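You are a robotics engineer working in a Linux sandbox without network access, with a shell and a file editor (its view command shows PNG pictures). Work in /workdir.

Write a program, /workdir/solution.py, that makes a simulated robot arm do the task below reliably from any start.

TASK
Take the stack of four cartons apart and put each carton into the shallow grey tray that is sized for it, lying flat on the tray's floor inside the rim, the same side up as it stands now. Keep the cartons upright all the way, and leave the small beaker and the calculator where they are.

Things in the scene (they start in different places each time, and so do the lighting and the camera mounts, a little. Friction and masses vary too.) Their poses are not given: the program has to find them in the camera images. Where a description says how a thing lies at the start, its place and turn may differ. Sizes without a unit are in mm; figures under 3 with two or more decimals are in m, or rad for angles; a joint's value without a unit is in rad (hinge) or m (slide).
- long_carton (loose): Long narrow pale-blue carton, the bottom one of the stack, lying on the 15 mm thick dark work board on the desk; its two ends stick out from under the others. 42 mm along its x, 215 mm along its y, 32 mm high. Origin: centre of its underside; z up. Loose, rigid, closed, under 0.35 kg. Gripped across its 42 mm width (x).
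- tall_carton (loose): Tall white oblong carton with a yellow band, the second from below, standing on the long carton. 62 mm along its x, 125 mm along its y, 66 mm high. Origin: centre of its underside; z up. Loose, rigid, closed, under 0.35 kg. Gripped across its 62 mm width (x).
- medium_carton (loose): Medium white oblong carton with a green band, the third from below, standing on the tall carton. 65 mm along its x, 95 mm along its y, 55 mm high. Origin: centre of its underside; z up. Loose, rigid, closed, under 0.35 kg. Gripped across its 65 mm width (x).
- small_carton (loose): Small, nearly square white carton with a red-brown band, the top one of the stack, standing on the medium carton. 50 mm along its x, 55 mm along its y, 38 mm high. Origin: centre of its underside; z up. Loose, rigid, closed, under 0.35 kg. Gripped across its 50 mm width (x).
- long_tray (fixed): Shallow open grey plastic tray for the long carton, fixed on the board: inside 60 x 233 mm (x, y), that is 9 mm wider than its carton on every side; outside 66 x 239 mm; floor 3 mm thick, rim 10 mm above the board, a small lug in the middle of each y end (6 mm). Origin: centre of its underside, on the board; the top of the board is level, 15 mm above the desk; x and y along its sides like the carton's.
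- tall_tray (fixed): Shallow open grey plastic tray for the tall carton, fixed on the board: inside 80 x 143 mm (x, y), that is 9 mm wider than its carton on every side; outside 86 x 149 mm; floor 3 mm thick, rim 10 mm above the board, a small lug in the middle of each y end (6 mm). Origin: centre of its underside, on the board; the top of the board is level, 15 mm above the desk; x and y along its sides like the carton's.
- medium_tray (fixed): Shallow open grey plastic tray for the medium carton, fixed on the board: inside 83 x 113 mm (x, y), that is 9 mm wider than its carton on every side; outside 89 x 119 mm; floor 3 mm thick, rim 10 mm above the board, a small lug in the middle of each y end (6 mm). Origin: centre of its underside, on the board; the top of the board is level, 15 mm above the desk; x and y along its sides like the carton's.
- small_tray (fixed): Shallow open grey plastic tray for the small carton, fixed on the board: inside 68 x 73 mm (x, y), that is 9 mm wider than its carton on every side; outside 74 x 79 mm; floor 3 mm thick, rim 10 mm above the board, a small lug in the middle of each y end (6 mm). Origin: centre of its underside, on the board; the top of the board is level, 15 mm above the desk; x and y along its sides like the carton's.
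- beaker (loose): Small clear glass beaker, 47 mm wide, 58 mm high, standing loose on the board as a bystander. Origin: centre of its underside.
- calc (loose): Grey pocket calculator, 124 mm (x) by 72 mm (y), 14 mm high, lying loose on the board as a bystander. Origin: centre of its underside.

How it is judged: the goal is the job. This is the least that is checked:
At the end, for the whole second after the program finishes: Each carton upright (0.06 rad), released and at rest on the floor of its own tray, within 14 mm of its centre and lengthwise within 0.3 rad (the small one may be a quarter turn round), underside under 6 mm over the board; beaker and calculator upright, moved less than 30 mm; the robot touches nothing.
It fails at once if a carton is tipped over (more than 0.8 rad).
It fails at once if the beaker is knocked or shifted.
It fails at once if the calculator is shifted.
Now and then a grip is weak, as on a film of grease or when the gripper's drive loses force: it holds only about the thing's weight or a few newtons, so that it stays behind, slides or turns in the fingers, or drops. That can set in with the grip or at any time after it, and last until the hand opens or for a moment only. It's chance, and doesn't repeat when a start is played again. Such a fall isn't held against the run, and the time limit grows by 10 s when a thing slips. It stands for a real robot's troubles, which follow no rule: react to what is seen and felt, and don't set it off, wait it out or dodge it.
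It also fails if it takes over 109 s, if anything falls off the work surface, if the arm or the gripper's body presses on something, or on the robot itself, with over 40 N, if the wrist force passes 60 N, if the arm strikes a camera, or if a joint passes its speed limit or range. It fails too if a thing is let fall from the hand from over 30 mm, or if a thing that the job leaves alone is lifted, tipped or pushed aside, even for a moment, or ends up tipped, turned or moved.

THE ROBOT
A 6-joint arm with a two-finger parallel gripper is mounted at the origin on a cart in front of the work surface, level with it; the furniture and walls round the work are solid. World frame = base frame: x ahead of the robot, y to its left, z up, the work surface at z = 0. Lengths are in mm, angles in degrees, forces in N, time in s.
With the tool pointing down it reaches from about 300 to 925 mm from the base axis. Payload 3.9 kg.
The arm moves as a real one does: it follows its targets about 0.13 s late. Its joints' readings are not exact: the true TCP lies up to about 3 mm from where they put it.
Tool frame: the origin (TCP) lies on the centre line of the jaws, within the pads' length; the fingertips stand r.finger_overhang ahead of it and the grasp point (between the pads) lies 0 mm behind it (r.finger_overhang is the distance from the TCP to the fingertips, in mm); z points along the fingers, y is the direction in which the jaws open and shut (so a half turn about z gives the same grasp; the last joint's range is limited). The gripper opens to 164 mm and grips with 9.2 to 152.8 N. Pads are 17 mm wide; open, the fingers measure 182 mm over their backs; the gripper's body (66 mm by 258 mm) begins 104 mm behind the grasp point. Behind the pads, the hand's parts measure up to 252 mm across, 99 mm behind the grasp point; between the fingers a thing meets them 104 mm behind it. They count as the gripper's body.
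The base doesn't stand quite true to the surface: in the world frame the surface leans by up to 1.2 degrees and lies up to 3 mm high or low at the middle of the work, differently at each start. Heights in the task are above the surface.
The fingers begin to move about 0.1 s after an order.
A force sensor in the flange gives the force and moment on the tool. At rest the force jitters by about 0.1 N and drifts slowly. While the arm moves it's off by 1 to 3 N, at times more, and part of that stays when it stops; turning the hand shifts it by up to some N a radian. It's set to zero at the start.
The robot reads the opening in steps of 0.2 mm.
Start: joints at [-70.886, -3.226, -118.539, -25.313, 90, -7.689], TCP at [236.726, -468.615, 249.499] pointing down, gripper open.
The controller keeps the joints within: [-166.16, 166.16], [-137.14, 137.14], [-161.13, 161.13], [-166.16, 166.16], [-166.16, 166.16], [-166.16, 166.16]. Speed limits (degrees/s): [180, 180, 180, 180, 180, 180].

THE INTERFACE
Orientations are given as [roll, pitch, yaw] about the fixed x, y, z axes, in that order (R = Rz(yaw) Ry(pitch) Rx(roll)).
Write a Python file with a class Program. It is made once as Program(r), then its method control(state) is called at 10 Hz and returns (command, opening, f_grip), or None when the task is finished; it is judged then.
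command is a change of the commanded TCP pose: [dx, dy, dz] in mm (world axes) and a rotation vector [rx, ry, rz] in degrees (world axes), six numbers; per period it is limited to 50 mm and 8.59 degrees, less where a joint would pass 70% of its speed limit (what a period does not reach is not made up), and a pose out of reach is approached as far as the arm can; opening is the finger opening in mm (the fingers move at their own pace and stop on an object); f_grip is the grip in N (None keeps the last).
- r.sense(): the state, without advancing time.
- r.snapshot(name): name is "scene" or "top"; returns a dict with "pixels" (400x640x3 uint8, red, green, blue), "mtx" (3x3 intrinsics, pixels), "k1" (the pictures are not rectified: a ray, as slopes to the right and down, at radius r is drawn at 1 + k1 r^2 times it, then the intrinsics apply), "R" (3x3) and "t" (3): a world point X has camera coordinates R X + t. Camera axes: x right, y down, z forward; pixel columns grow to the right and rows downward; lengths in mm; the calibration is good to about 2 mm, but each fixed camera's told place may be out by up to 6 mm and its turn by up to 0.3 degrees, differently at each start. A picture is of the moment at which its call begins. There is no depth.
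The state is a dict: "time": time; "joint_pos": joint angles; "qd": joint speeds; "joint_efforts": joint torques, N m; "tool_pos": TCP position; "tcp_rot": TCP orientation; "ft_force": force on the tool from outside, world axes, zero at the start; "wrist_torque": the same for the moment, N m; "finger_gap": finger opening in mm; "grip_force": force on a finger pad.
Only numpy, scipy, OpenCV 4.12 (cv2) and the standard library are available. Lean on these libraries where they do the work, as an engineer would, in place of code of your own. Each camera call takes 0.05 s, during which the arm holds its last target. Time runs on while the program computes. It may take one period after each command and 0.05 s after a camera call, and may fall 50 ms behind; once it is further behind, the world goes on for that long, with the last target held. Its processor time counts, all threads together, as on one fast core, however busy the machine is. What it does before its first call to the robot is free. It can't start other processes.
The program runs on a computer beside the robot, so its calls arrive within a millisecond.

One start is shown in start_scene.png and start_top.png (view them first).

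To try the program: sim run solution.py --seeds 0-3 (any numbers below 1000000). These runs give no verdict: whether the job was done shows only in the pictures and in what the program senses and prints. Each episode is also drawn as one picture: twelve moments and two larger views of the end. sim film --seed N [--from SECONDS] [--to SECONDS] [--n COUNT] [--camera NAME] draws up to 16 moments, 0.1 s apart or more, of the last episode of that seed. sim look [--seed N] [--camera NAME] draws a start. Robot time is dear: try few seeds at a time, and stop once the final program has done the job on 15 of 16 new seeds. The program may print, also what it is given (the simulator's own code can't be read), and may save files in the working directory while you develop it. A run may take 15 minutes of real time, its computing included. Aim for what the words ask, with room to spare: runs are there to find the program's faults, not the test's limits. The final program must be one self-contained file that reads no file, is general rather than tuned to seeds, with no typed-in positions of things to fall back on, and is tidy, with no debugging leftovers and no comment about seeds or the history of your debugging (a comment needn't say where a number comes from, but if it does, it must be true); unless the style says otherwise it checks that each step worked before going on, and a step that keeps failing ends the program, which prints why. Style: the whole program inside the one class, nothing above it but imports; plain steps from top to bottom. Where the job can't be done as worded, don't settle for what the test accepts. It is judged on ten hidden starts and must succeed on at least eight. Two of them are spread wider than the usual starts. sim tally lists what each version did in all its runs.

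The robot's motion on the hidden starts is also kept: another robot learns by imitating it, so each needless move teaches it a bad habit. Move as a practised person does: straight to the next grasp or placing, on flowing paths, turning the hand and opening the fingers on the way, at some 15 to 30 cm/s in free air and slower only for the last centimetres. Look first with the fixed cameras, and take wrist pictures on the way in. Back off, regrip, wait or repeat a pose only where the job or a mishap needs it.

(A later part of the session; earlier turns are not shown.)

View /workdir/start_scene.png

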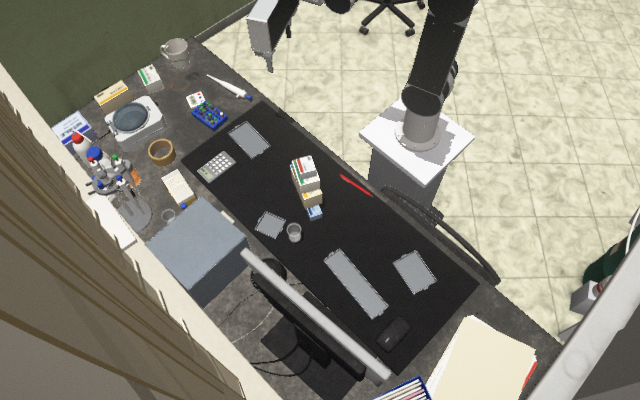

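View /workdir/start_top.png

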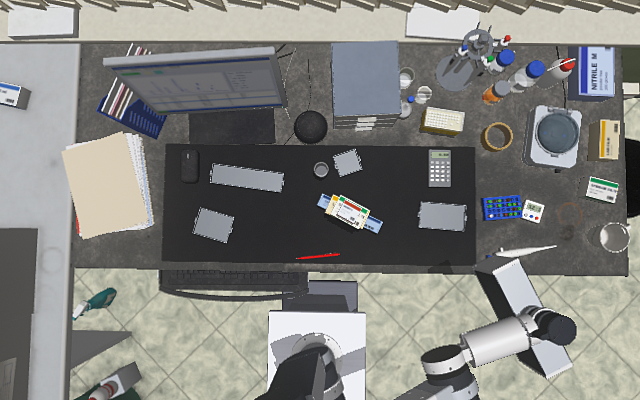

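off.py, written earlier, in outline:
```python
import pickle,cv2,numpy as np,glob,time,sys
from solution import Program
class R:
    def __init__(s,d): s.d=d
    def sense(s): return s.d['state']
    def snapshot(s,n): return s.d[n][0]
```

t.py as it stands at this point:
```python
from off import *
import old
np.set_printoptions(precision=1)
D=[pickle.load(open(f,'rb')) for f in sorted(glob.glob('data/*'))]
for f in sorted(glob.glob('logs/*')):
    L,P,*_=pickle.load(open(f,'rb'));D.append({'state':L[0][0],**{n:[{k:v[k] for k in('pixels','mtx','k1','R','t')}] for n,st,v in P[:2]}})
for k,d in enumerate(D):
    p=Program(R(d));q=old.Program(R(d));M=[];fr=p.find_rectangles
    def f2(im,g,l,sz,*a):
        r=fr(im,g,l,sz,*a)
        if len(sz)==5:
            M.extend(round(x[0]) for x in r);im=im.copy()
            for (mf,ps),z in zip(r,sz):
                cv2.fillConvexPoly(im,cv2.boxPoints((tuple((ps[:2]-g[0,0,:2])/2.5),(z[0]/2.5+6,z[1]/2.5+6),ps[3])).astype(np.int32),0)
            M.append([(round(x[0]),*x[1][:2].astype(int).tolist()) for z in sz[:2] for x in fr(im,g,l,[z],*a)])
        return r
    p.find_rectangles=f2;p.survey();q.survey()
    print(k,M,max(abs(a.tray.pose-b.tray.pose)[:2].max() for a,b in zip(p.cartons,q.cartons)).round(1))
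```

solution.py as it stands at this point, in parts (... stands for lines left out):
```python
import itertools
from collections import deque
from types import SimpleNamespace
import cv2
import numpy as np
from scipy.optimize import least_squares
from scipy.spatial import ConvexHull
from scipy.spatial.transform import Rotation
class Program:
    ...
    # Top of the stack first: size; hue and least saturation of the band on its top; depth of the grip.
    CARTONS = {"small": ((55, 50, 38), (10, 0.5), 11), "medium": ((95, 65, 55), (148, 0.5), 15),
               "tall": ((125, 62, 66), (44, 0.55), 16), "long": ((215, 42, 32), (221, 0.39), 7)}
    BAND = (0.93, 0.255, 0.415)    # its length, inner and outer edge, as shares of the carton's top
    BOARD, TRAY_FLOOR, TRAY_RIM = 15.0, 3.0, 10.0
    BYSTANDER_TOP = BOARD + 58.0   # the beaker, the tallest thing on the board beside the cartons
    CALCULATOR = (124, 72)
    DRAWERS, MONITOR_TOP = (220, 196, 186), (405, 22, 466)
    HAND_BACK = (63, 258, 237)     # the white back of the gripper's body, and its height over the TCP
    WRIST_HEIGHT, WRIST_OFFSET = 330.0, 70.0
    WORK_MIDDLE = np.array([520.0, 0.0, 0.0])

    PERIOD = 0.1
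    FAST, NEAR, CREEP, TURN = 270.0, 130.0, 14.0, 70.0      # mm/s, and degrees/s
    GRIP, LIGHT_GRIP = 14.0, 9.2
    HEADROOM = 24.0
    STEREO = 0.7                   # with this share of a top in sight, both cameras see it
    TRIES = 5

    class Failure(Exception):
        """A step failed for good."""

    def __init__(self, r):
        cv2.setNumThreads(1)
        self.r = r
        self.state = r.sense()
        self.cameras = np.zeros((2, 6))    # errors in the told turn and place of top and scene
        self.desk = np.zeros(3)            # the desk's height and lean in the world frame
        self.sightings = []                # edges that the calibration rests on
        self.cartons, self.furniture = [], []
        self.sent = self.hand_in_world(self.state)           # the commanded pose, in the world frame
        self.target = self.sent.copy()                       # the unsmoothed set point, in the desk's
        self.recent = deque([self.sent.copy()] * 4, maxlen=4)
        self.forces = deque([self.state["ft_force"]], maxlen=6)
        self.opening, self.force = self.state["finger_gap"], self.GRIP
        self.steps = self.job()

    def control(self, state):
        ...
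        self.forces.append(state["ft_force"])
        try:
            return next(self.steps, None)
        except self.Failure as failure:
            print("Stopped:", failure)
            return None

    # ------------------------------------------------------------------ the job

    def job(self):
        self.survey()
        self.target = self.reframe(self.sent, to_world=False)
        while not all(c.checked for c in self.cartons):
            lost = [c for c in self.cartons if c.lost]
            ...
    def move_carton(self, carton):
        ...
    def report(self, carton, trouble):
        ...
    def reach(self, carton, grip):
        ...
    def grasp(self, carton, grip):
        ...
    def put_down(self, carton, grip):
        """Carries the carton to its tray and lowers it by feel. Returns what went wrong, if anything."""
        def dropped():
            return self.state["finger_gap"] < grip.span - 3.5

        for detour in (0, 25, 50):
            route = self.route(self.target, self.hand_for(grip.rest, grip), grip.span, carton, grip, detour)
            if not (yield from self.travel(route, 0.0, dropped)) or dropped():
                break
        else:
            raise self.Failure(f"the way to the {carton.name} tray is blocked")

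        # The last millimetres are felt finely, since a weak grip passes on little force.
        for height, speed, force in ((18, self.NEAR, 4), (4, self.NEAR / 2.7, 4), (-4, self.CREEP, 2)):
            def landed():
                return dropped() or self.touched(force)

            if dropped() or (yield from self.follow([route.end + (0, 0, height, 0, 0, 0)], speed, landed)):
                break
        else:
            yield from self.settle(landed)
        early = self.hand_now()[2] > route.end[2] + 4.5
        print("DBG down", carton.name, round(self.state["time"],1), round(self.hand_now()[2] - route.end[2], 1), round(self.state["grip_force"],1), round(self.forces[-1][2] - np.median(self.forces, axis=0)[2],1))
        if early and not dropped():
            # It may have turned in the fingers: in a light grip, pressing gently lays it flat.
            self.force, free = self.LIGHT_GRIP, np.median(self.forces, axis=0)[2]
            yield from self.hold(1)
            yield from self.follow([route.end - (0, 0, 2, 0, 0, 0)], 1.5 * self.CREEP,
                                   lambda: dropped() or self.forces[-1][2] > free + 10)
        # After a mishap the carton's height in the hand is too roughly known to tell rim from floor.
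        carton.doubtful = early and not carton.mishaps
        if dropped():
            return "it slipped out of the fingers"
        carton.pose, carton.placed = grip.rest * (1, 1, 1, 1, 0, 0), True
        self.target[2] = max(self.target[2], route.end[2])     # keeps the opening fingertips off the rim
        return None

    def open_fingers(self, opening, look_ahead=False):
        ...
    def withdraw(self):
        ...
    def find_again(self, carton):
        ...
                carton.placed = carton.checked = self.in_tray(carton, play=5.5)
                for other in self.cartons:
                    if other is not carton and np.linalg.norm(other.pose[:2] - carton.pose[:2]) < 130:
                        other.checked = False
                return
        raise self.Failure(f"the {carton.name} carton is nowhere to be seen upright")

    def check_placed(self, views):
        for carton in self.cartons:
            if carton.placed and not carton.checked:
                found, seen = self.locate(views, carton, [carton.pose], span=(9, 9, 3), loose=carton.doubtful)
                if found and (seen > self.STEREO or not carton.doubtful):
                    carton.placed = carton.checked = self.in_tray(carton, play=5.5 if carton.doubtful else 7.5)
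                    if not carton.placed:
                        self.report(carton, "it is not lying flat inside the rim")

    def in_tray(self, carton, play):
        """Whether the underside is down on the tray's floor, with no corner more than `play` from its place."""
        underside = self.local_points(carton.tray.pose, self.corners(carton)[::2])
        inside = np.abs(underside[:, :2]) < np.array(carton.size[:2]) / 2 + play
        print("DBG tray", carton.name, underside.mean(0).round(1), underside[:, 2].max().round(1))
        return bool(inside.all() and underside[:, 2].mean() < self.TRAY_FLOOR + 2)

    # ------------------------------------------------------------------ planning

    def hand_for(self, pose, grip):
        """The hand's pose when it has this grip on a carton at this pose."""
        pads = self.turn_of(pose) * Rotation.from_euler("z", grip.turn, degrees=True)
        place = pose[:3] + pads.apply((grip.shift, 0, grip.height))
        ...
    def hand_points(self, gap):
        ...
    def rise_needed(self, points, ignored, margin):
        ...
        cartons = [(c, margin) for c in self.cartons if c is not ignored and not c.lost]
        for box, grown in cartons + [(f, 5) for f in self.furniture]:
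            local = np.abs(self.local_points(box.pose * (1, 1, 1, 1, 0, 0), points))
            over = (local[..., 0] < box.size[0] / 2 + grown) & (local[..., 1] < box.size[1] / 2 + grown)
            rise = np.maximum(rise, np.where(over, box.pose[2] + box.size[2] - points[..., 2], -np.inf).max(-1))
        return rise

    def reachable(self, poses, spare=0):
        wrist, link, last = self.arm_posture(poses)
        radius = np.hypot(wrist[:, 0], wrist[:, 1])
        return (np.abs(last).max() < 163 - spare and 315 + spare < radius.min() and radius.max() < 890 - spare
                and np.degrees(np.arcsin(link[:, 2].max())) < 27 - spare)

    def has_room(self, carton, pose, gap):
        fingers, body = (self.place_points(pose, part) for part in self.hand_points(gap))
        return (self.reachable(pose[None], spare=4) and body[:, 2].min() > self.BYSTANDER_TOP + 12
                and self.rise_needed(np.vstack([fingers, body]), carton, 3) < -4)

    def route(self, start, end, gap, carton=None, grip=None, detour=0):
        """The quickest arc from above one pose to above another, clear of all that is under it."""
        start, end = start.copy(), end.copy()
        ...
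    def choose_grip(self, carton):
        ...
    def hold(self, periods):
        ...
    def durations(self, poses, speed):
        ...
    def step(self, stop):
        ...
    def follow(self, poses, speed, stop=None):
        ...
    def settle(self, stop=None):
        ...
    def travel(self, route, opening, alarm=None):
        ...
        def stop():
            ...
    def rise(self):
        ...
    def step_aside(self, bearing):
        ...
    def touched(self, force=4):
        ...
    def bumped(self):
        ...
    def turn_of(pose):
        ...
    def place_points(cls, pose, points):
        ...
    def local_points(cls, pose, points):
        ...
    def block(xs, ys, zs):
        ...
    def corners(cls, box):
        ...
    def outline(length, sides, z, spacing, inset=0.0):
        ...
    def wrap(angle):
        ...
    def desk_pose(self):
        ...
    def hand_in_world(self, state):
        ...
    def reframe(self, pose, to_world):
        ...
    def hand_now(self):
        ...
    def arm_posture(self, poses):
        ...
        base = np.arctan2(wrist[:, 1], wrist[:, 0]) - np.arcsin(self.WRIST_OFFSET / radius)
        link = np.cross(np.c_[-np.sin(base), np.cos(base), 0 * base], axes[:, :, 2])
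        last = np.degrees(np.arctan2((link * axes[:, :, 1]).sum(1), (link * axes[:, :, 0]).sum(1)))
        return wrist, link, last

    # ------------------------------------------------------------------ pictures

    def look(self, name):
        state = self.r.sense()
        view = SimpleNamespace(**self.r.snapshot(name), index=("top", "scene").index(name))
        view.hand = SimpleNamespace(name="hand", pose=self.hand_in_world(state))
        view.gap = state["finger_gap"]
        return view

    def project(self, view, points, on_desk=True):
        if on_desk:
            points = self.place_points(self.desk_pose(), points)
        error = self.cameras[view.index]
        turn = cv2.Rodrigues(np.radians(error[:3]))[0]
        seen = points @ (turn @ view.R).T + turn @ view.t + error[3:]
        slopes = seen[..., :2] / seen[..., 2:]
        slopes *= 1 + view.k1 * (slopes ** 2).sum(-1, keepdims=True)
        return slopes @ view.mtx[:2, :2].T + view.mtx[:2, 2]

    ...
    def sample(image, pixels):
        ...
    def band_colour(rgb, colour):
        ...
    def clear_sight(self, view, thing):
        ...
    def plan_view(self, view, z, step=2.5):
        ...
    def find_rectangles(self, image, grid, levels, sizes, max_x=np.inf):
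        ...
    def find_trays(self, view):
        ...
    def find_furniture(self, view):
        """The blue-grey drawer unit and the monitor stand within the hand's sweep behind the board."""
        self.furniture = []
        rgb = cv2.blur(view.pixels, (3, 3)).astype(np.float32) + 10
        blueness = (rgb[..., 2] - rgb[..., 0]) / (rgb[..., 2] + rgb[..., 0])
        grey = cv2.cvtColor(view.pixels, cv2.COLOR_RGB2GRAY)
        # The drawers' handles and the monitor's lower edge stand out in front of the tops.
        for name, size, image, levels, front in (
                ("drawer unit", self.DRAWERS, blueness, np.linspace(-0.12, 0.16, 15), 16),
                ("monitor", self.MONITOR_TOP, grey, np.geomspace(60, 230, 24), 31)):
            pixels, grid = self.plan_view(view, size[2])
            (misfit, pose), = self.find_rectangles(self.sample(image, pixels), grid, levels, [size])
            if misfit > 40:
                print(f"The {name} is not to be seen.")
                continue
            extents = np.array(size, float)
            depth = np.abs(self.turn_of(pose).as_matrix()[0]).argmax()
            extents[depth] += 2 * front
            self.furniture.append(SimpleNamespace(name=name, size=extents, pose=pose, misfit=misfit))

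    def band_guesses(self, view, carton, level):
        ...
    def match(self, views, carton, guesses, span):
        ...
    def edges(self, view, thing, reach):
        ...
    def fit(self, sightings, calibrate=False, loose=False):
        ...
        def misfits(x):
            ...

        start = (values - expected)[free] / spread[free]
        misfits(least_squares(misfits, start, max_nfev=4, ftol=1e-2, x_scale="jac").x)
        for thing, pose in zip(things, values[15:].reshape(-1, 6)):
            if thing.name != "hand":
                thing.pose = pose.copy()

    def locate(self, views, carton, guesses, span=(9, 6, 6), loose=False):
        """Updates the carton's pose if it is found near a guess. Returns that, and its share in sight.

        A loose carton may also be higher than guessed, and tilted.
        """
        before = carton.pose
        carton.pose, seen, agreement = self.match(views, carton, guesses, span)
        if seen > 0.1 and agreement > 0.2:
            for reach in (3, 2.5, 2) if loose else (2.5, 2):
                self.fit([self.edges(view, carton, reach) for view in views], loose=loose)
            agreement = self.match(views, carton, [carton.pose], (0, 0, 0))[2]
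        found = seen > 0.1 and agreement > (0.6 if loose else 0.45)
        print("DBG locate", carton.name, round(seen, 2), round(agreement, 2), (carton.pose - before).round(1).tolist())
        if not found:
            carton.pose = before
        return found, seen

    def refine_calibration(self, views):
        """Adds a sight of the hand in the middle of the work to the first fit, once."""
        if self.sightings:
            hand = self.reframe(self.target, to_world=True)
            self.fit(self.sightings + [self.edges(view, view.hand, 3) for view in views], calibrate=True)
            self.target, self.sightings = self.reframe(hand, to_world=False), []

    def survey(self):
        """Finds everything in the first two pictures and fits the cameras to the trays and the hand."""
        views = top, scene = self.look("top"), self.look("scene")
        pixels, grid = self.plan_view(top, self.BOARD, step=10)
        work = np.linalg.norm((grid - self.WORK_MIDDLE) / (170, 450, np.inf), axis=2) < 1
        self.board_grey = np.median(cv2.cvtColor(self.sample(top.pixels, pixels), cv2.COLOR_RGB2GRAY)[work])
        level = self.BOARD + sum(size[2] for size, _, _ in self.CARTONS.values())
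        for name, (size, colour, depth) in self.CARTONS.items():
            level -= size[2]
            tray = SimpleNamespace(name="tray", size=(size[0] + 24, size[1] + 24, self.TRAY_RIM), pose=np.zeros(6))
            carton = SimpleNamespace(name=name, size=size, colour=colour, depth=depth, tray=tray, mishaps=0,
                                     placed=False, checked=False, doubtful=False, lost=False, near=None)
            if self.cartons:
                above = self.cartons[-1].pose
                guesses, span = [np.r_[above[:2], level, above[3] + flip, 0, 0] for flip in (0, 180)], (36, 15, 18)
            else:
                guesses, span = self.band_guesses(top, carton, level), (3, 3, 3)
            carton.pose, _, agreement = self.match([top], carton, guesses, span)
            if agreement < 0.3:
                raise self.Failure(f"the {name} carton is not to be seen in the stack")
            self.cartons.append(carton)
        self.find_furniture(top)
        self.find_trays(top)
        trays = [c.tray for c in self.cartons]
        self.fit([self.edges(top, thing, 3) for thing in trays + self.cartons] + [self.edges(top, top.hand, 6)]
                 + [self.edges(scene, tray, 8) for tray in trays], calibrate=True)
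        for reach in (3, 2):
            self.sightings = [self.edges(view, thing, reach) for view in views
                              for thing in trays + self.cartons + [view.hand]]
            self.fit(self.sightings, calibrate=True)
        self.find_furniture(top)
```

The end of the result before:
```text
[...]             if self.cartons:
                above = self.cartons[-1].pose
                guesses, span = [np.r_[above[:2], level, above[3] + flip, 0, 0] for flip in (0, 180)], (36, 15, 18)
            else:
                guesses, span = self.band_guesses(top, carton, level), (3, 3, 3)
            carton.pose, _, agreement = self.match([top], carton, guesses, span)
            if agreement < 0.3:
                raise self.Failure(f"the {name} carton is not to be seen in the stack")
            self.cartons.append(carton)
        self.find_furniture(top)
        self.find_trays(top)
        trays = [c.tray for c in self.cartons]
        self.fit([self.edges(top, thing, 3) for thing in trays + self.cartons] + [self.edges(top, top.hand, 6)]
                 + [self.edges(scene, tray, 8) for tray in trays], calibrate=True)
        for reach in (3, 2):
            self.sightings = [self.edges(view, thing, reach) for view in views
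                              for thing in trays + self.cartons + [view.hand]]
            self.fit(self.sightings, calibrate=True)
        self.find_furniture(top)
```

```bash
cd /workdir; cp solution.py dbg.py; python3 - <<'E'
s=open('solution.py').read()
def rep(a,b,n=1):
    global s
    assert s.count(a)==n,(s.count(a),a)
    s=s.replace(a,b)
s=''.join(l for l in s.splitlines(True) if '"DBG' not in l)
rep("seen > 0.1 and agreement > 0.2","seen > 0.2 and agreement > 0.2");rep("found = seen > 0.1","found = seen > 0.2")
rep(", pose=pose, misfit=misfit)",", pose=pose)")
rep("        self.cartons, self.furniture = [], []\n","        self.cartons, self.furniture = [], []\n        self.board_grey = None\n")
rep("    DRAWERS, MONITOR_TOP = (220, 196, 186), (405, 22, 466)\n","    DRAWERS, MONITOR_TOP = (220, 196, 186), (405, 22, 466)     # sizes of their tops, and heights\n")
rep("    WRIST_HEIGHT, WRIST_OFFSET = 330.0, 70.0\n","    WRIST_HEIGHT, WRIST_OFFSET = 330.0, 70.0     # the wrist over the TCP, and beside the arm's plane\n")
rep("    WORK_MIDDLE = np.array([520.0, 0.0, 0.0])\n","    WORK_MIDDLE = np.array([520.0, 0.0, 0.0])    # the desk's height and lean are taken about this point\n")
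rep("    HEADROOM = 24.0\n","    HEADROOM = 24.0                # kept over everything that the hand or its load passes\n")
rep('''self.fit(self.sightings, calibrate=True)
        self.find_furniture(top)''','''self.fit(self.sightings, calibrate=True)
        self.find_furniture(top)       # again, now that the camera is corrected''')
rep("        # The drawers' handles and the monitor's lower edge stand out in front of the tops.","        # The last figure is how far the drawers' handles and the monitor's lower edge stand before the top.")
rep('''        for height, speed, force in ((18, self.NEAR, 4), (4, self.NEAR / 2.7, 4), (-4, self.CREEP, 2)):
            def landed():
                return dropped() or self.touched(force)

''','''        for height, speed, feel in ((18, self.NEAR, 4), (4, self.NEAR / 2.7, 4), (-4, self.CREEP, 2)):
''')
rep('''< grip.span - 3.5

''','''< grip.span - 3.5

        def landed():
            return dropped() or self.touched(feel)

''')
rep("    def reachable(self, poses, spare=0):\n","    def reachable(self, poses, spare=0):\n        \"\"\"Whether the last joint, the reach and the wrist's slope are within bounds, with some to spare.\"\"\"\n")
rep("    def has_room(self, carton, pose, gap):\n","    def has_room(self, carton, pose, gap):\n        \"\"\"Whether the hand can stand at this pose, round this carton, without touching anything else.\"\"\"\n")
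rep("    def check_placed(self, views):\n","    def check_placed(self, views):\n        \"\"\"Confirms the cartons set down so far. One that landed early has to be seen by both cameras.\"\"\"\n")
rep("    def look(self, name):\n","    def look(self, name):\n        \"\"\"A picture, with the hand's pose and opening at that moment.\"\"\"\n")
rep("    def project(self, view, points, on_desk=True):\n","    def project(self, view, points, on_desk=True):\n        \"\"\"Where points of the desk's frame, or of the world's, fall in the corrected camera's picture.\"\"\"\n")
# order the sections as they are used: job, pictures, planning, motion, geometry
bar="    # ------------------------------------------------------------------ "
head,*secs=s.rstrip('\n').split(bar);secs={x.split('\n')[0]:x.rstrip('\n')+'\n\n' for x in secs}
p=secs['pictures'];i=p.index("    def locate");j=p.index("    def refine_calibration");k=p.index("    def survey")
secs['pictures']="pictures\n\n"+p[k:]+p[j:k]+p[i:j]+p[len("pictures\n\n"):i]
s=head+''.join(bar+secs[n] for n in('the job','pictures','planning','motion','geometry'))
open('solution.py','w').write(s.rstrip('\n')+'\n')
E
awk 'length>120{print FILENAME": "FNR": "length}' solution.py; wc -l solution.py; sed -n '/--- planning/,/--- geometry/p' solution.py
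cat > t.py <<'E'
from off import *
d=pickle.load(open('data/001.pkl','rb'))
for ci,xy in((3,(650,300)),(3,(660,350)),(3,(655,-140)),(2,(655,330)),(1,(655,-150)),(0,(660,-140)),(3,(370,-400)),(3,(370,420)),(2,(360,-470)),(0,(350,480))):
  for yaw in (60,90,120):
    p=Program(R(d));p.survey();p.target=p.reframe(p.sent,False)
    for c in p.cartons[:ci]:c.lost=True
    c=p.cartons[ci];c.tray.pose[[0,1,3]]=(*xy,yaw)
    try:g=p.choose_grip(c);print(c.name,xy,yaw,g.turn,g.lean,g.shift,g.rest[5],round(g.time,1))
    except p.Failure as e:print(c.name,xy,yaw,e)
E
python3 t.py
```

```text
solution.py: 639: 121
777 solution.py
    # ------------------------------------------------------------------ planning

    def hand_for(self, pose, grip):
        """The hand's pose when it has this grip on a carton at this pose."""
        pads = self.turn_of(pose) * Rotation.from_euler("z", grip.turn, degrees=True)
        place = pose[:3] + pads.apply((grip.shift, 0, grip.height))
        return np.r_[place, (pads * Rotation.from_euler("y", grip.lean, degrees=True)).as_euler("ZYX", degrees=True)]

    def hand_points(self, gap):
        """Points on the fingers, and on the gripper's body and the wrist, in the hand's frame."""
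        inner = gap / 2
        fingers = [self.block((-9, 9), (-inner - 9, -inner, inner, inner + 9), [-self.r.finger_overhang]),
                   self.block((-12, 12), (-inner - 22, inner + 22), [50])]
        body = [self.outline(30, (-126, 126), 99, 22)[0], self.outline(66, (-129, 129), 104, 11)[0],
                self.outline(66, (-129, 129), self.HAND_BACK[2], 33)[0], self.block((-40, 40), (-40, 40), (330, 420))]
        return np.vstack(fingers), np.vstack(body)

    def rise_needed(self, points, ignored, margin):
        """How far each set of points must be raised to stay above the cartons and furniture under it."""
        rise = np.full(points.shape[:-2], -np.inf)
        cartons = [(c, margin) for c in self.cartons if c is not ignored and not c.lost]
        for box, grown in cartons + [(f, 5) for f in self.furniture]:
            local = np.abs(self.local_points(box.pose * (1, 1, 1, 1, 0, 0), points))
            over = (local[..., 0] < box.size[0] / 2 + grown) & (local[..., 1] < box.size[1] / 2 + grown)
            rise = np.maximum(rise, np.where(over, box.pose[2] + box.size[2] - points[..., 2], -np.inf).max(-1))
        return rise

    def reachable(self, poses, spare=0):
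        """Whether the last joint, the reach and the wrist's slope are within bounds, with some to spare."""
        wrist, link, last = self.arm_posture(poses)
        radius = np.hypot(wrist[:, 0], wrist[:, 1])
        return (np.abs(last).max() < 163 - spare and 315 + spare < radius.min() and radius.max() < 890 - spare
                and np.degrees(np.arcsin(link[:, 2].max())) < 27 - spare)

    def has_room(self, carton, pose, gap):
        """Whether the hand can stand at this pose, round this carton, without touching anything else."""
        fingers, body = (self.place_points(pose, part) for part in self.hand_points(gap))
        return (self.reachable(pose[None], spare=4) and body[:, 2].min() > self.BYSTANDER_TOP + 12
                and self.rise_needed(np.vstack([fingers, body]), carton, 3) < -4)

    def route(self, start, end, gap, carton=None, grip=None, detour=0):
        """The quickest arc from above one pose to above another, clear of all that is under it."""
        start, end = start.copy(), end.copy()
        _, link, last = self.arm_posture(np.array([start, end]))
        swing = np.degrees(np.diff(np.arctan2(link[:, 1], link[:, 0])))[0] - np.diff(last)[0]
        end[3] += 360 * np.round((start[3] + swing - end[3]) / 360)
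        points = np.vstack([*self.hand_points(gap), (0, 0, -self.r.finger_overhang)])
        if carton:
            rim = self.outline(carton.size[0], np.array([-0.5, 0.5]) * carton.size[1], 0, 15)[0]
            points = np.vstack([points, self.local_points(self.hand_for(np.zeros(6), grip), rim)])
        share = np.linspace(0, 1, max(12, int(np.linalg.norm((end - start)[:2]) / 12)))
        best = SimpleNamespace(time=np.inf, end=end, poses=None)
        for bow in (0, 60, -60):
            poses = start + np.outer(share, end - start)
            poses[:, 0] -= bow * np.sin(np.pi * share)
            placed = self.place_points(poses, points)
            rise = np.maximum(self.rise_needed(placed, carton, 12), self.BYSTANDER_TOP - placed[..., 2].min(1))
            floor = poses[:, 2] + rise + self.HEADROOM + detour
            # A carton is lifted straight up far enough to show whether it has come along.
            floor[[0, -1]] = np.maximum(floor[[0, -1]], (start[2] + (carton.depth + 36 if carton else 0), end[2]))
            hull = ConvexHull(np.r_[np.c_[share, floor], [(0, -1), (1, -1)]]).vertices
            hull = np.sort(hull[hull < len(share)])
            poses[:, 2] = np.interp(share, share[hull], floor[hull])
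            time = self.durations(poses, self.FAST).sum() + (floor[0] - start[2] + floor[-1] - end[2]) / self.NEAR
            if self.reachable(poses) and floor.max() < 400 and time < best.time:
                best.time, best.poses = time, poses
                if floor.max() < max(start[2], end[2], 130) + 80:
                    break
        return best

    def choose_grip(self, carton):
        """The plainest grip with room for the hand at both ends, and of those the quickest.

        The gripper's body is long, so for a tray close to the furniture the hand has to lean along
        the carton, or grip it by its ends, or as a last resort set it down slightly rolled.
        """
        length, width, height = carton.size
        # Each kind is: quarter turn, lean, shift along the carton, roll.
        kinds = [(0, 0, 0, 0), (0, 10, 0, 0), (0, 20, 0, 0), (90, 0, 0, 0), (0, 30, 0, 0), (0, 40, 0, 0), (0, 0, 0, 3),
                 (0, 0, 20, 0), *((0, 40, shift, 0) for shift in (8, 18, 30, 45, 60)), (0, 0, 0, 7), (0, 0, 0, 12)]
        for spare, (quarter, lean, shift, roll) in itertools.product((24, 10), kinds):
            span = length if quarter else width
            if span + spare > 160 or shift > 0.31 * length:
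                continue
            grips = []
            for turn, sign, rest_turn in itertools.product(
                    (quarter, quarter + 180), (1, -1) if lean or shift else (1,),
                    range(0, 360, 90 if carton.name == "small" else 180)):
                grip = SimpleNamespace(turn=turn, lean=sign * lean, shift=sign * shift, height=height - carton.depth,
                                       span=span, opening=span + spare,
                                       rest=carton.tray.pose + (0, 0, self.TRAY_FLOOR, rest_turn, 0, 0))
                if roll:
                    grip.rest += (-3, 0, width / 2 * np.sin(np.radians(roll)), 0, 0,
                                  -roll * np.sign(np.sin(np.radians(grip.rest[3]))))
                pick, place = (self.hand_for(pose, grip) for pose in (carton.pose, grip.rest))
                if self.has_room(carton, place, span + 14) and self.has_room(carton, pick, grip.opening):
                    grip.approach = self.route(self.target, pick, grip.opening)
                    grip.pick = grip.approach.end
                    grip.time = grip.approach.time + self.route(grip.pick, place, span, carton, grip).time
                    grip.time += 1.0 * (rest_turn % 180 != 0)      # crosswise there is less play in the tray
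                    grips.append(grip)
            grip = min(grips, key=lambda g: g.time, default=None)
            if grip and np.isfinite(grip.time):
                if roll:
                    print(f"No room to set the {carton.name} carton down level: it is rolled by {roll} degrees.")
                return grip
        raise self.Failure(f"there is no room for the hand to move the {carton.name} carton")

    # ------------------------------------------------------------------ motion

    def hold(self, periods):
        """Sends the running mean of the last set points, which rounds every corner, start and stop."""
        for _ in range(periods):
            self.recent.append(self.reframe(self.target, to_world=True))
            pose = np.mean(self.recent, axis=0)
            turn = (self.turn_of(pose) * self.turn_of(self.sent).inv()).as_rotvec(degrees=True)
            command, self.sent = np.r_[pose[:3] - self.sent[:3], turn], pose
            yield command, self.opening, self.force

    def durations(self, poses, speed):
        steps = np.diff(poses, axis=0)
        return np.maximum(np.linalg.norm(steps[:, :3], axis=1) / speed, np.linalg.norm(steps[:, 3:], axis=1) / self.TURN)

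    def step(self, stop):
        """One period. If `stop` then holds, the motion is broken off and True is returned."""
        yield from self.hold(1)
        if not (stop and stop()):
            return False
        here = self.hand_now()
        if self.touched(2) or self.bumped():
            self.target = here + (0, 0, 0.6, 0, 0, 0)
            self.recent.extend([self.reframe(self.target, to_world=True)] * self.recent.maxlen)
        else:
            # Nothing is touched, so a carton has fallen: coast to a stop, but sink no further onto it.
            self.target[2] = max(self.target[2], here[2] + 10)
            for pose in self.recent:
                pose[2] = max(pose[2], self.state["tool_pos"][2] + 10)
        return True

    def follow(self, poses, speed, stop=None):
        """Moves the set point through the poses. Returns True if `stop` cut that short."""
        poses = np.vstack([self.target, poses])
        times = np.r_[0, np.cumsum(self.durations(poses, speed))]
        for time in np.linspace(0, times[-1], int(np.ceil(times[-1] / self.PERIOD - 0.1)) + 1)[1:]:
            self.target = np.array([np.interp(time, times, column) for column in poses.T])
            if (yield from self.step(stop)):
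                return True
        return False

    def settle(self, stop=None):
        for _ in range(self.recent.maxlen - 1):
            if (yield from self.step(stop)):
                return True
        return False

    def travel(self, route, opening, alarm=None):
        """Goes up and along the route, setting the fingers once clear. Returns True if it had to stop."""
        def stop():
            return self.bumped() or bool(alarm and alarm())

        if route.poses is None:
            raise self.Failure("the arm has no clear way to go")
        if (yield from self.follow(route.poses[:1], self.NEAR, stop)):
            return True
        self.opening = opening
        return (yield from self.follow(route.poses[1:], self.FAST, stop))

    def rise(self):
        """Lifts the fingertips above a carton that may stand between them, and comes to rest."""
        tops = [c.pose[2] + c.size[2] for c in self.cartons if np.linalg.norm(c.pose[:2] - self.target[:2]) < 100]
        clear = max(tops + [self.BYSTANDER_TOP]) + self.r.finger_overhang + self.HEADROOM
        yield from self.follow([np.r_[self.target[:2], max(clear, self.target[2]), self.target[3:]]], self.NEAR)
        yield from self.settle()
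        yield from self.hold(1)

    def step_aside(self, bearing):
        """Parks the hand, high up, at this bearing from the base."""
        bearing = np.clip(bearing, -1.35, 1.0)
        last = self.arm_posture(self.target[None])[2][0]
        yaw = np.degrees(bearing) - np.clip(last, -130, 130)
        park = np.r_[420 * np.cos(bearing), 420 * np.sin(bearing), max(self.target[2], 150), yaw, 0, 0]
        yield from self.travel(self.route(self.target, park, self.opening), self.opening)
        yield from self.settle()

    def touched(self, force=4):
        return self.forces[-1][2] - np.median(self.forces, axis=0)[2] > force

    def bumped(self):
        return np.linalg.norm(self.forces[-1] - np.median(self.forces, axis=0)) > 12

    # ------------------------------------------------------------------ geometry
long (650, 300) 60 0 10 0 0.0 5.1
No room to set the long carton down level: it is rolled by 3 degrees.
long (650, 300) 90 0 0 0 3.0 5.0
long (650, 300) 120 0 -10 0 0.0 5.1
long (660, 350) 60 0 20 0 0.0 5.2
No room to set the long carton down level: it is rolled by 12 degrees.
long (660, 350) 90 0 0 0 12.0 5.2
long (660, 350) 120 0 -30 0 0.0 5.3
long (655, -140) 60 0 40 8 0.0 4.9
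long (655, -140) 90 there is no room for the hand to move the long carton
long (655, -140) 120 0 -40 -8 0.0 4.9
tall (655, 330) 60 0 10 0 0.0 4.8
tall (655, 330) 90 90 0 0 0.0 4.8
tall (655, 330) 120 0 -20 0 0.0 4.8
medium (655, -150) 60 0 40 0 0.0 4.6
medium (655, -150) 90 90 0 0 0.0 4.5
medium (655, -150) 120 90 0 0 0.0 4.5
small (660, -140) 60 0 -10 0 0.0 5.6
small (660, -140) 90 180 0 0 0.0 5.7
small (660, -140) 120 0 10 0 0.0 5.6
long (370, -400) 60 0 0 0 0.0 5.6
long (370, -400) 90 0 0 0 0.0 5.6
long (370, -400) 120 0 0 0 0.0 5.6
long (370, 420) 60 180 0 0 0.0 5.4
long (370, 420) 90 0 0 0 0.0 5.4
long (370, 420) 120 0 0 0 0.0 5.4
tall (360, -470) 60 0 0 0 0.0 5.5
tall (360, -470) 90 0 0 0 0.0 5.5
tall (360, -470) 120 0 0 0 0.0 5.5
small (350, 480) 60 180 0 0 0.0 5.2
small (350, 480) 90 0 0 0 0.0 5.2
small (350, 480) 120 0 0 0 0.0 5.2
```

```bash
cd /workdir; python3 - <<'E'
s=open('solution.py').read()
def rep(a,b,n=1):
    global s
    assert s.count(a)==n,(s.count(a),a)
    s=s.replace(a,b)
rep('''            pose = np.mean(self.recent, axis=0)
''','''            change = np.mean(self.recent, axis=0) - self.sent
            pose = self.sent + change / max(1, np.linalg.norm(change[:3]) / 35, np.linalg.norm(change[3:]) / 8)
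''')
i=s.index("        if self.touched(2) or self.bumped():");j=s.index("        return True\n\n    def follow")
s=s[:i]+'''        if self.opening == 0 and self.state["grip_force"] < 0.5:
            # A carton has fallen: coast to a stop, but sink no further onto it.
            self.target[2] = max(self.target[2], here[2] + 10)
            for pose in self.recent:
                pose[2] = max(pose[2], self.state["tool_pos"][2] + 10)
        else:
            # Something is touched: stop dead and ease off it.
            self.target = here + (0, 0, 0.6, 0, 0, 0)
            self.recent.extend([self.reframe(self.target, to_world=True)] * self.recent.maxlen)
'''+s[j:]
rep('''        steps = np.diff(poses, axis=0)
        return np.maximum(np.linalg.norm(steps[:, :3], axis=1) / speed, np.linalg.norm(steps[:, 3:], axis=1) / self.TURN)''','''        moves, turns = np.hsplit(np.diff(poses, axis=0), 2)
        return np.maximum(np.linalg.norm(moves, axis=1) / speed, np.linalg.norm(turns, axis=1) / self.TURN)''')
rep("(8, 18, 30, 45, 60)), (0, 0, 0, 7)","(8, 18, 30, 45, 60, 72)), (0, 0, 0, 7)");rep("0.31 * length","0.34 * length")
open('solution.py','w').write(s)
E
python3 t.py | grep "655, -140"; rm -f pics/*; sim run solution.py --seeds 1000-1015 | grep -v "drawn\|printed" | sed 's/(forces.*limit)//'
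```

```text
long (655, -140) 60 0 40 8 0.0 4.9
long (655, -140) 90 0 40 72 0.0 4.7
long (655, -140) 120 0 -40 -8 0.0 4.9
seed 1000: ran (28.03 s, 0.83 s of it while the program computed)
  peaks : {'wrist_N': 16.41, 'joint_speed': 0.39}
    All four cartons are in their trays.
seed 1001: ran (33.76 s, 1.06 s of it while the program computed)
  peaks : {'wrist_N': 10.85, 'joint_speed': 0.5}
    16.6 s, tall carton: it slipped out of the fingers.
    All four cartons are in their trays.
seed 1002: ran (28.47 s, 0.88 s of it while the program computed)
  peaks : {'wrist_N': 12.69, 'joint_speed': 0.52}
    All four cartons are in their trays.
seed 1003: ran (27.25 s, 0.25 s of it while the program computed)
  peaks : {'wrist_N': 30.12, 'joint_speed': 0.34}
    All four cartons are in their trays.
seed 1004: ran (28.72 s, 0.92 s of it while the program computed)
  peaks : {'wrist_N': 15.72, 'joint_speed': 0.31}
    All four cartons are in their trays.
seed 1005: ran (29.31 s, 1.01 s of it while the program computed)
  peaks : {'wrist_N': 15.71, 'joint_speed': 0.22}
    All four cartons are in their trays.
seed 1006: ran (28.32 s, 0.32 s of it while the program computed)
  peaks : {'wrist_N': 25.12, 'joint_speed': 0.32}
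    All four cartons are in their trays.
seed 1007: ran (28.09 s, 0.99 s of it while the program computed)
  peaks : {'wrist_N': 18.87, 'joint_speed': 0.54}
    All four cartons are in their trays.
seed 1008: ran (32.74 s, 0.74 s of it while the program computed)
  peaks : {'wrist_N': 9.44, 'joint_speed': 0.55}
    4.5 s, small carton: it slipped out of the fingers.
    All four cartons are in their trays.
seed 1009: ran (28.37 s, 0.38 s of it while the program computed)
  peaks : {'wrist_N': 26.14, 'joint_speed': 0.55}
    All four cartons are in their trays.
seed 1010: ran (27.54 s, 1.34 s of it while the program computed)
  peaks : {'wrist_N': 21.36, 'joint_speed': 0.43}
    All four cartons are in their trays.
seed 1011: ran (28.0 s, 0.8 s of it while the program computed)
  peaks : {'wrist_N': 27.47, 'joint_speed': 0.36}
    All four cartons are in their trays.
seed 1012: ran (28.68 s, 0.78 s of it while the program computed)
  peaks : {'wrist_N': 17.59, 'joint_speed': 0.43}
    All four cartons are in their trays.
seed 1013: ran (27.5 s, 0.7 s of it while the program computed)
  peaks : {'wrist_N': 23.23, 'joint_speed': 0.4}
    All four cartons are in their trays.
seed 1014: ran (27.49 s, 0.69 s of it while the program computed)
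  peaks : {'wrist_N': 21.52, 'joint_speed': 0.3}
    All four cartons are in their trays.
seed 1015: ran (28.71 s, 0.41 s of it while the program computed)
  peaks : {'wrist_N': 28.85, 'joint_speed': 0.53}
    All four cartons are in their trays.
16 run
```

```bash
cd /workdir; sim tally | tail -8; python3 - <<'E'
import cv2,glob,numpy as np
F=sorted(glob.glob('pics/film*'),key=lambda f:f[-8:]);O=[]
for f in F:
    im=cv2.imread(f);c=cv2.resize(im[815:995,105:495],None,fx=1.7,fy=1.7,interpolation=cv2.INTER_CUBIC);cv2.putText(c,f[-8:-4],(5,20),0,.7,(0,255,0),2);O.append(c)
O+=[O[0]*0]*2
cv2.imwrite('a.png',np.vstack([np.hstack(O[i:i+3]) for i in range(0,18,3)]))
E
```

View /workdir/a.png

```text
version 2, cap2.py: 1 runs, on seeds 10; peak wrist force 1 N, highest fall 0 mm, largest shift of a thing to be left alone 0 mm
version 3, cap3.py: 1 runs, on seeds 2; peak wrist force 27 N, highest fall 0 mm, largest shift of a thing to be left alone 0 mm
version 4, dev.py: 2 runs, on seeds 0-1; peak wrist force 25 N, highest fall 0 mm, largest shift of a thing to be left alone 0 mm
version 5, dev.py: 6 runs, on seeds 100-105; peak wrist force 31 N, highest fall 0 mm, largest shift of a thing to be left alone 0 mm
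version 6, dev2.py: 3 runs, on seeds 103-105; peak wrist force 44 N, highest fall 0 mm, largest shift of a thing to be left alone 0 mm
version 7, dev.py: 12 runs, on seeds 200-211; peak wrist force 36 N, highest fall 0 mm, largest shift of a thing to be left alone 0 mm
version 8, dev2.py: 4 runs, on seeds 300-303; peak wrist force 61 N, highest fall 122 mm, largest shift of a thing to be left alone 0 mm
version 9, solution.py as it stands: 16 runs, on seeds 1000-1015; peak wrist force 30 N, highest fall 0 mm, largest shift of a thing to be left alone 0 mm
```

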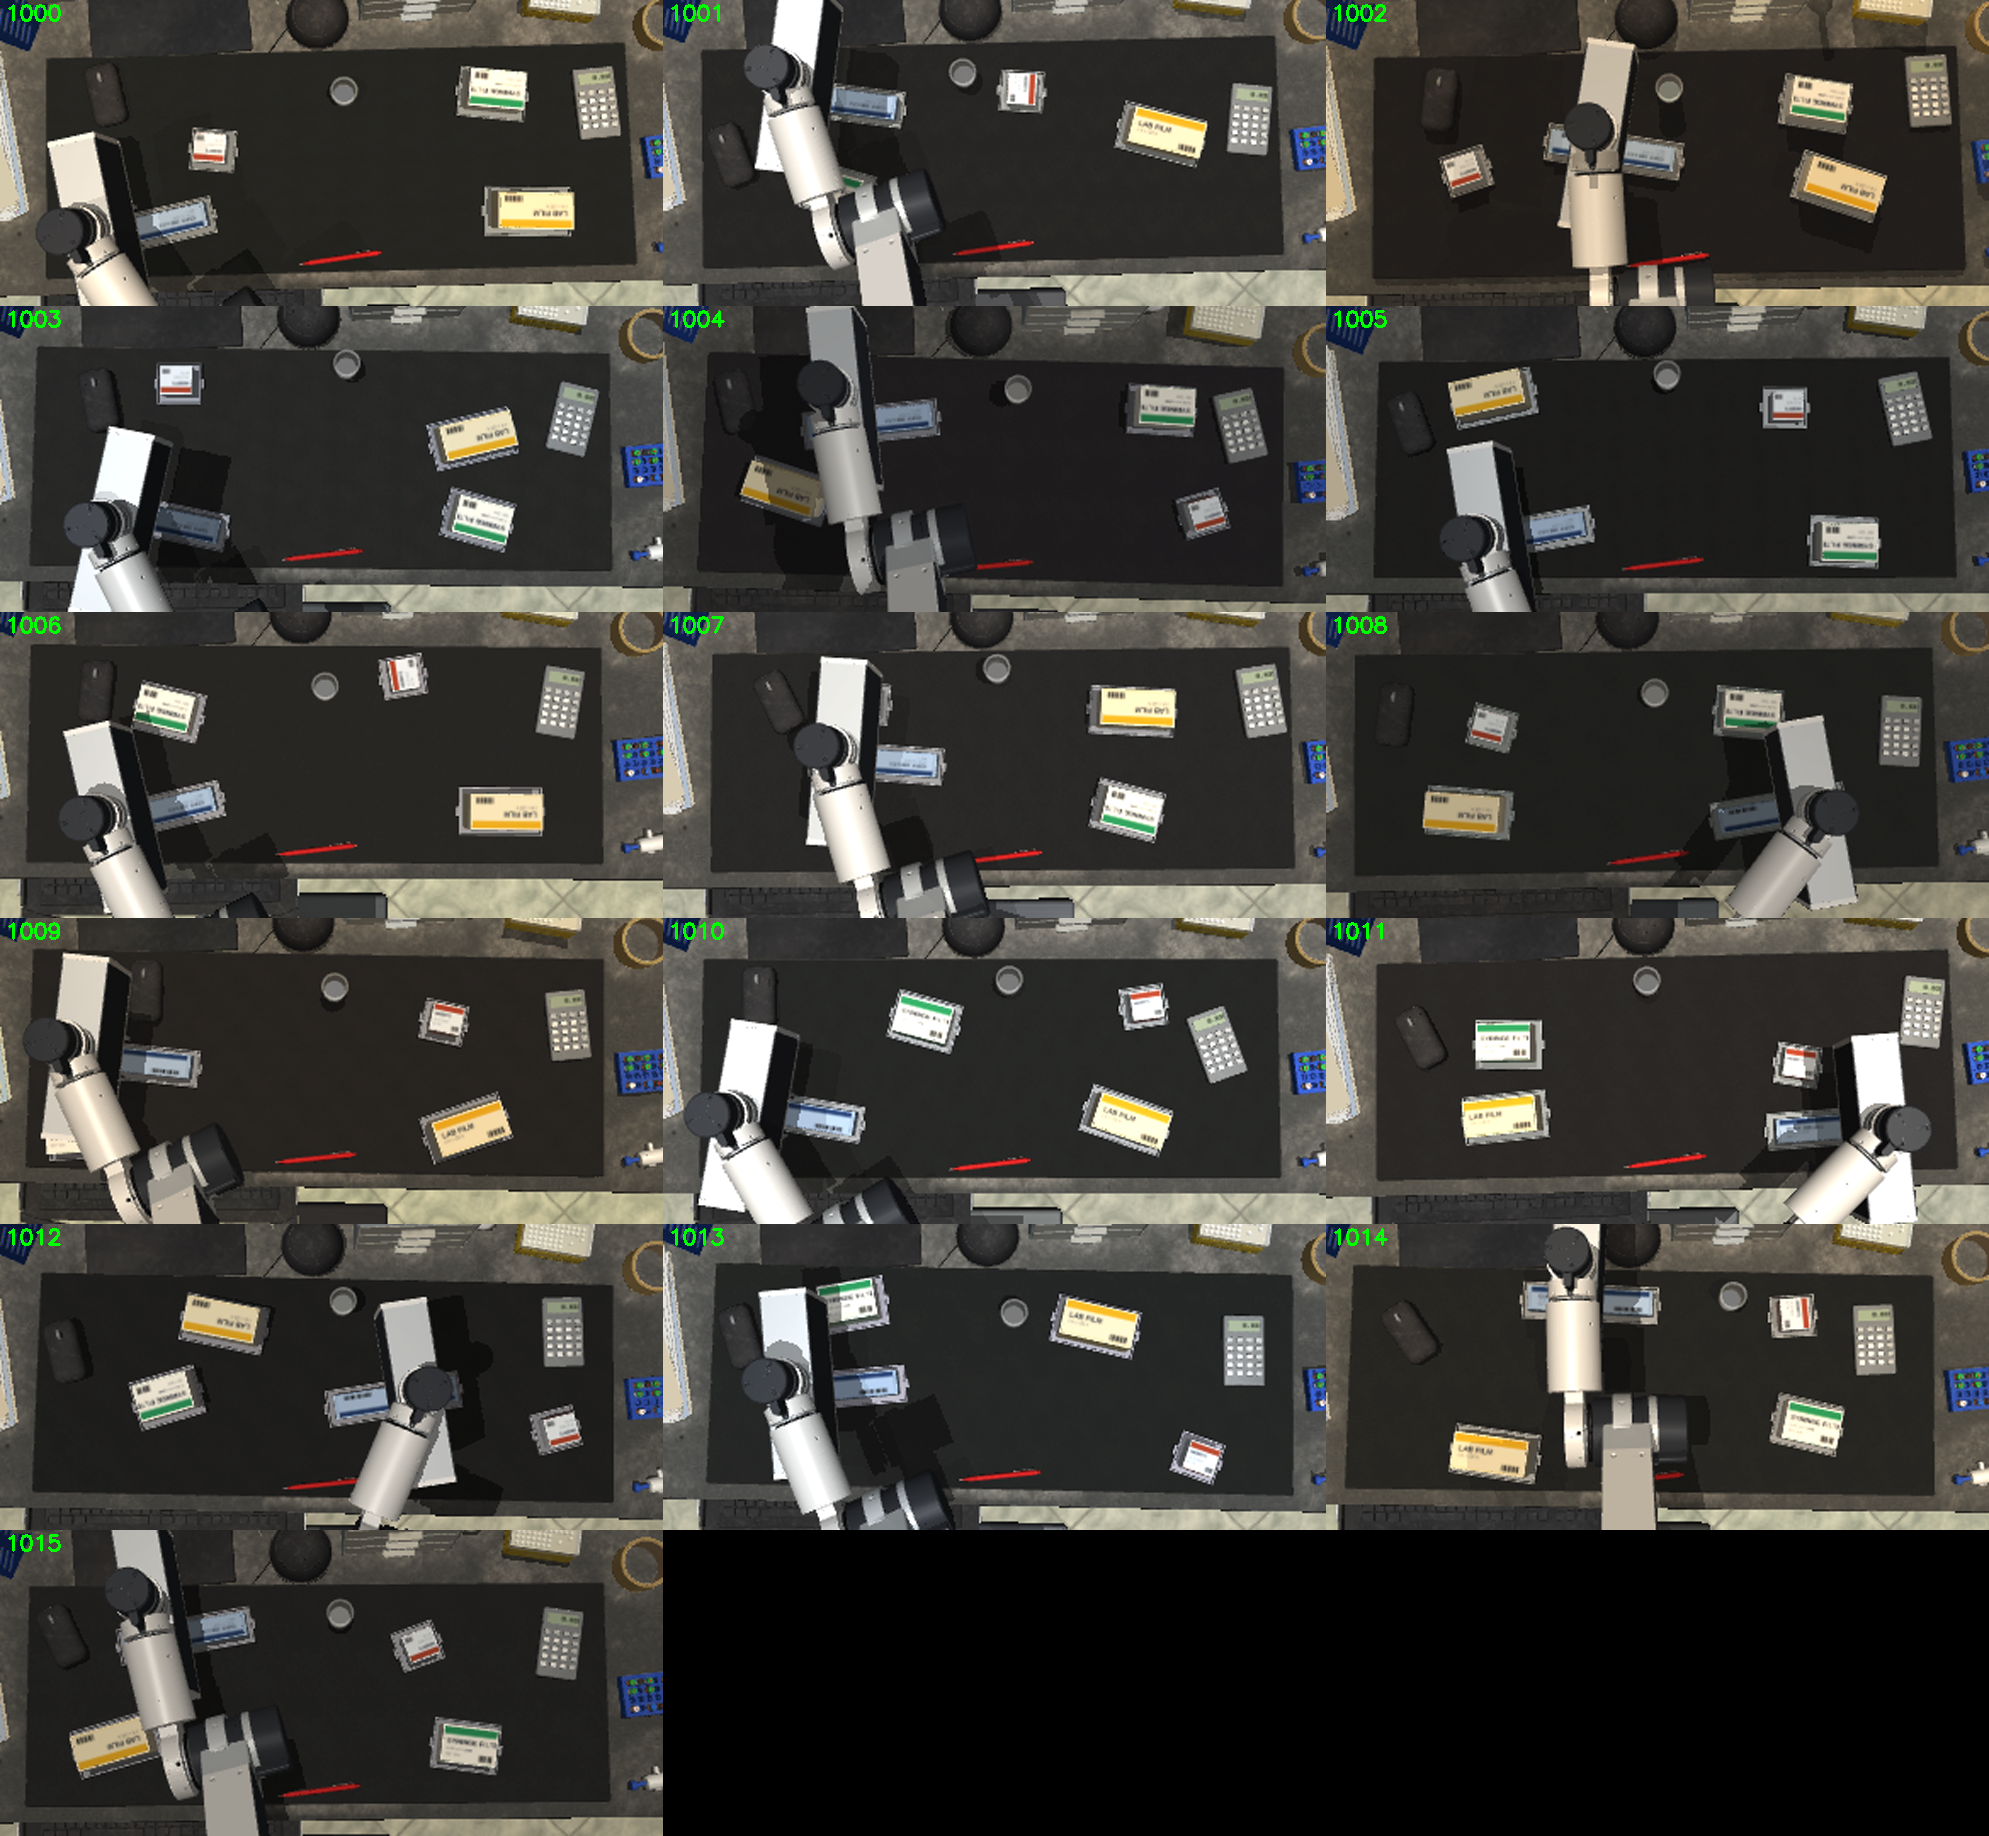

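```bash
cd /workdir; grep -n -i "dbg\|seed\|open(\|pickle" solution.py; grep -n "^[a-zA-Z]" solution.py; python3 -m py_compile solution.py && echo ok
```

```text
1:import itertools
2:from collections import deque
3:from types import SimpleNamespace
5:import cv2
6:import numpy as np
7:from scipy.optimize import least_squares
8:from scipy.spatial import ConvexHull
9:from scipy.spatial.transform import Rotation
12:class Program:
ok
```

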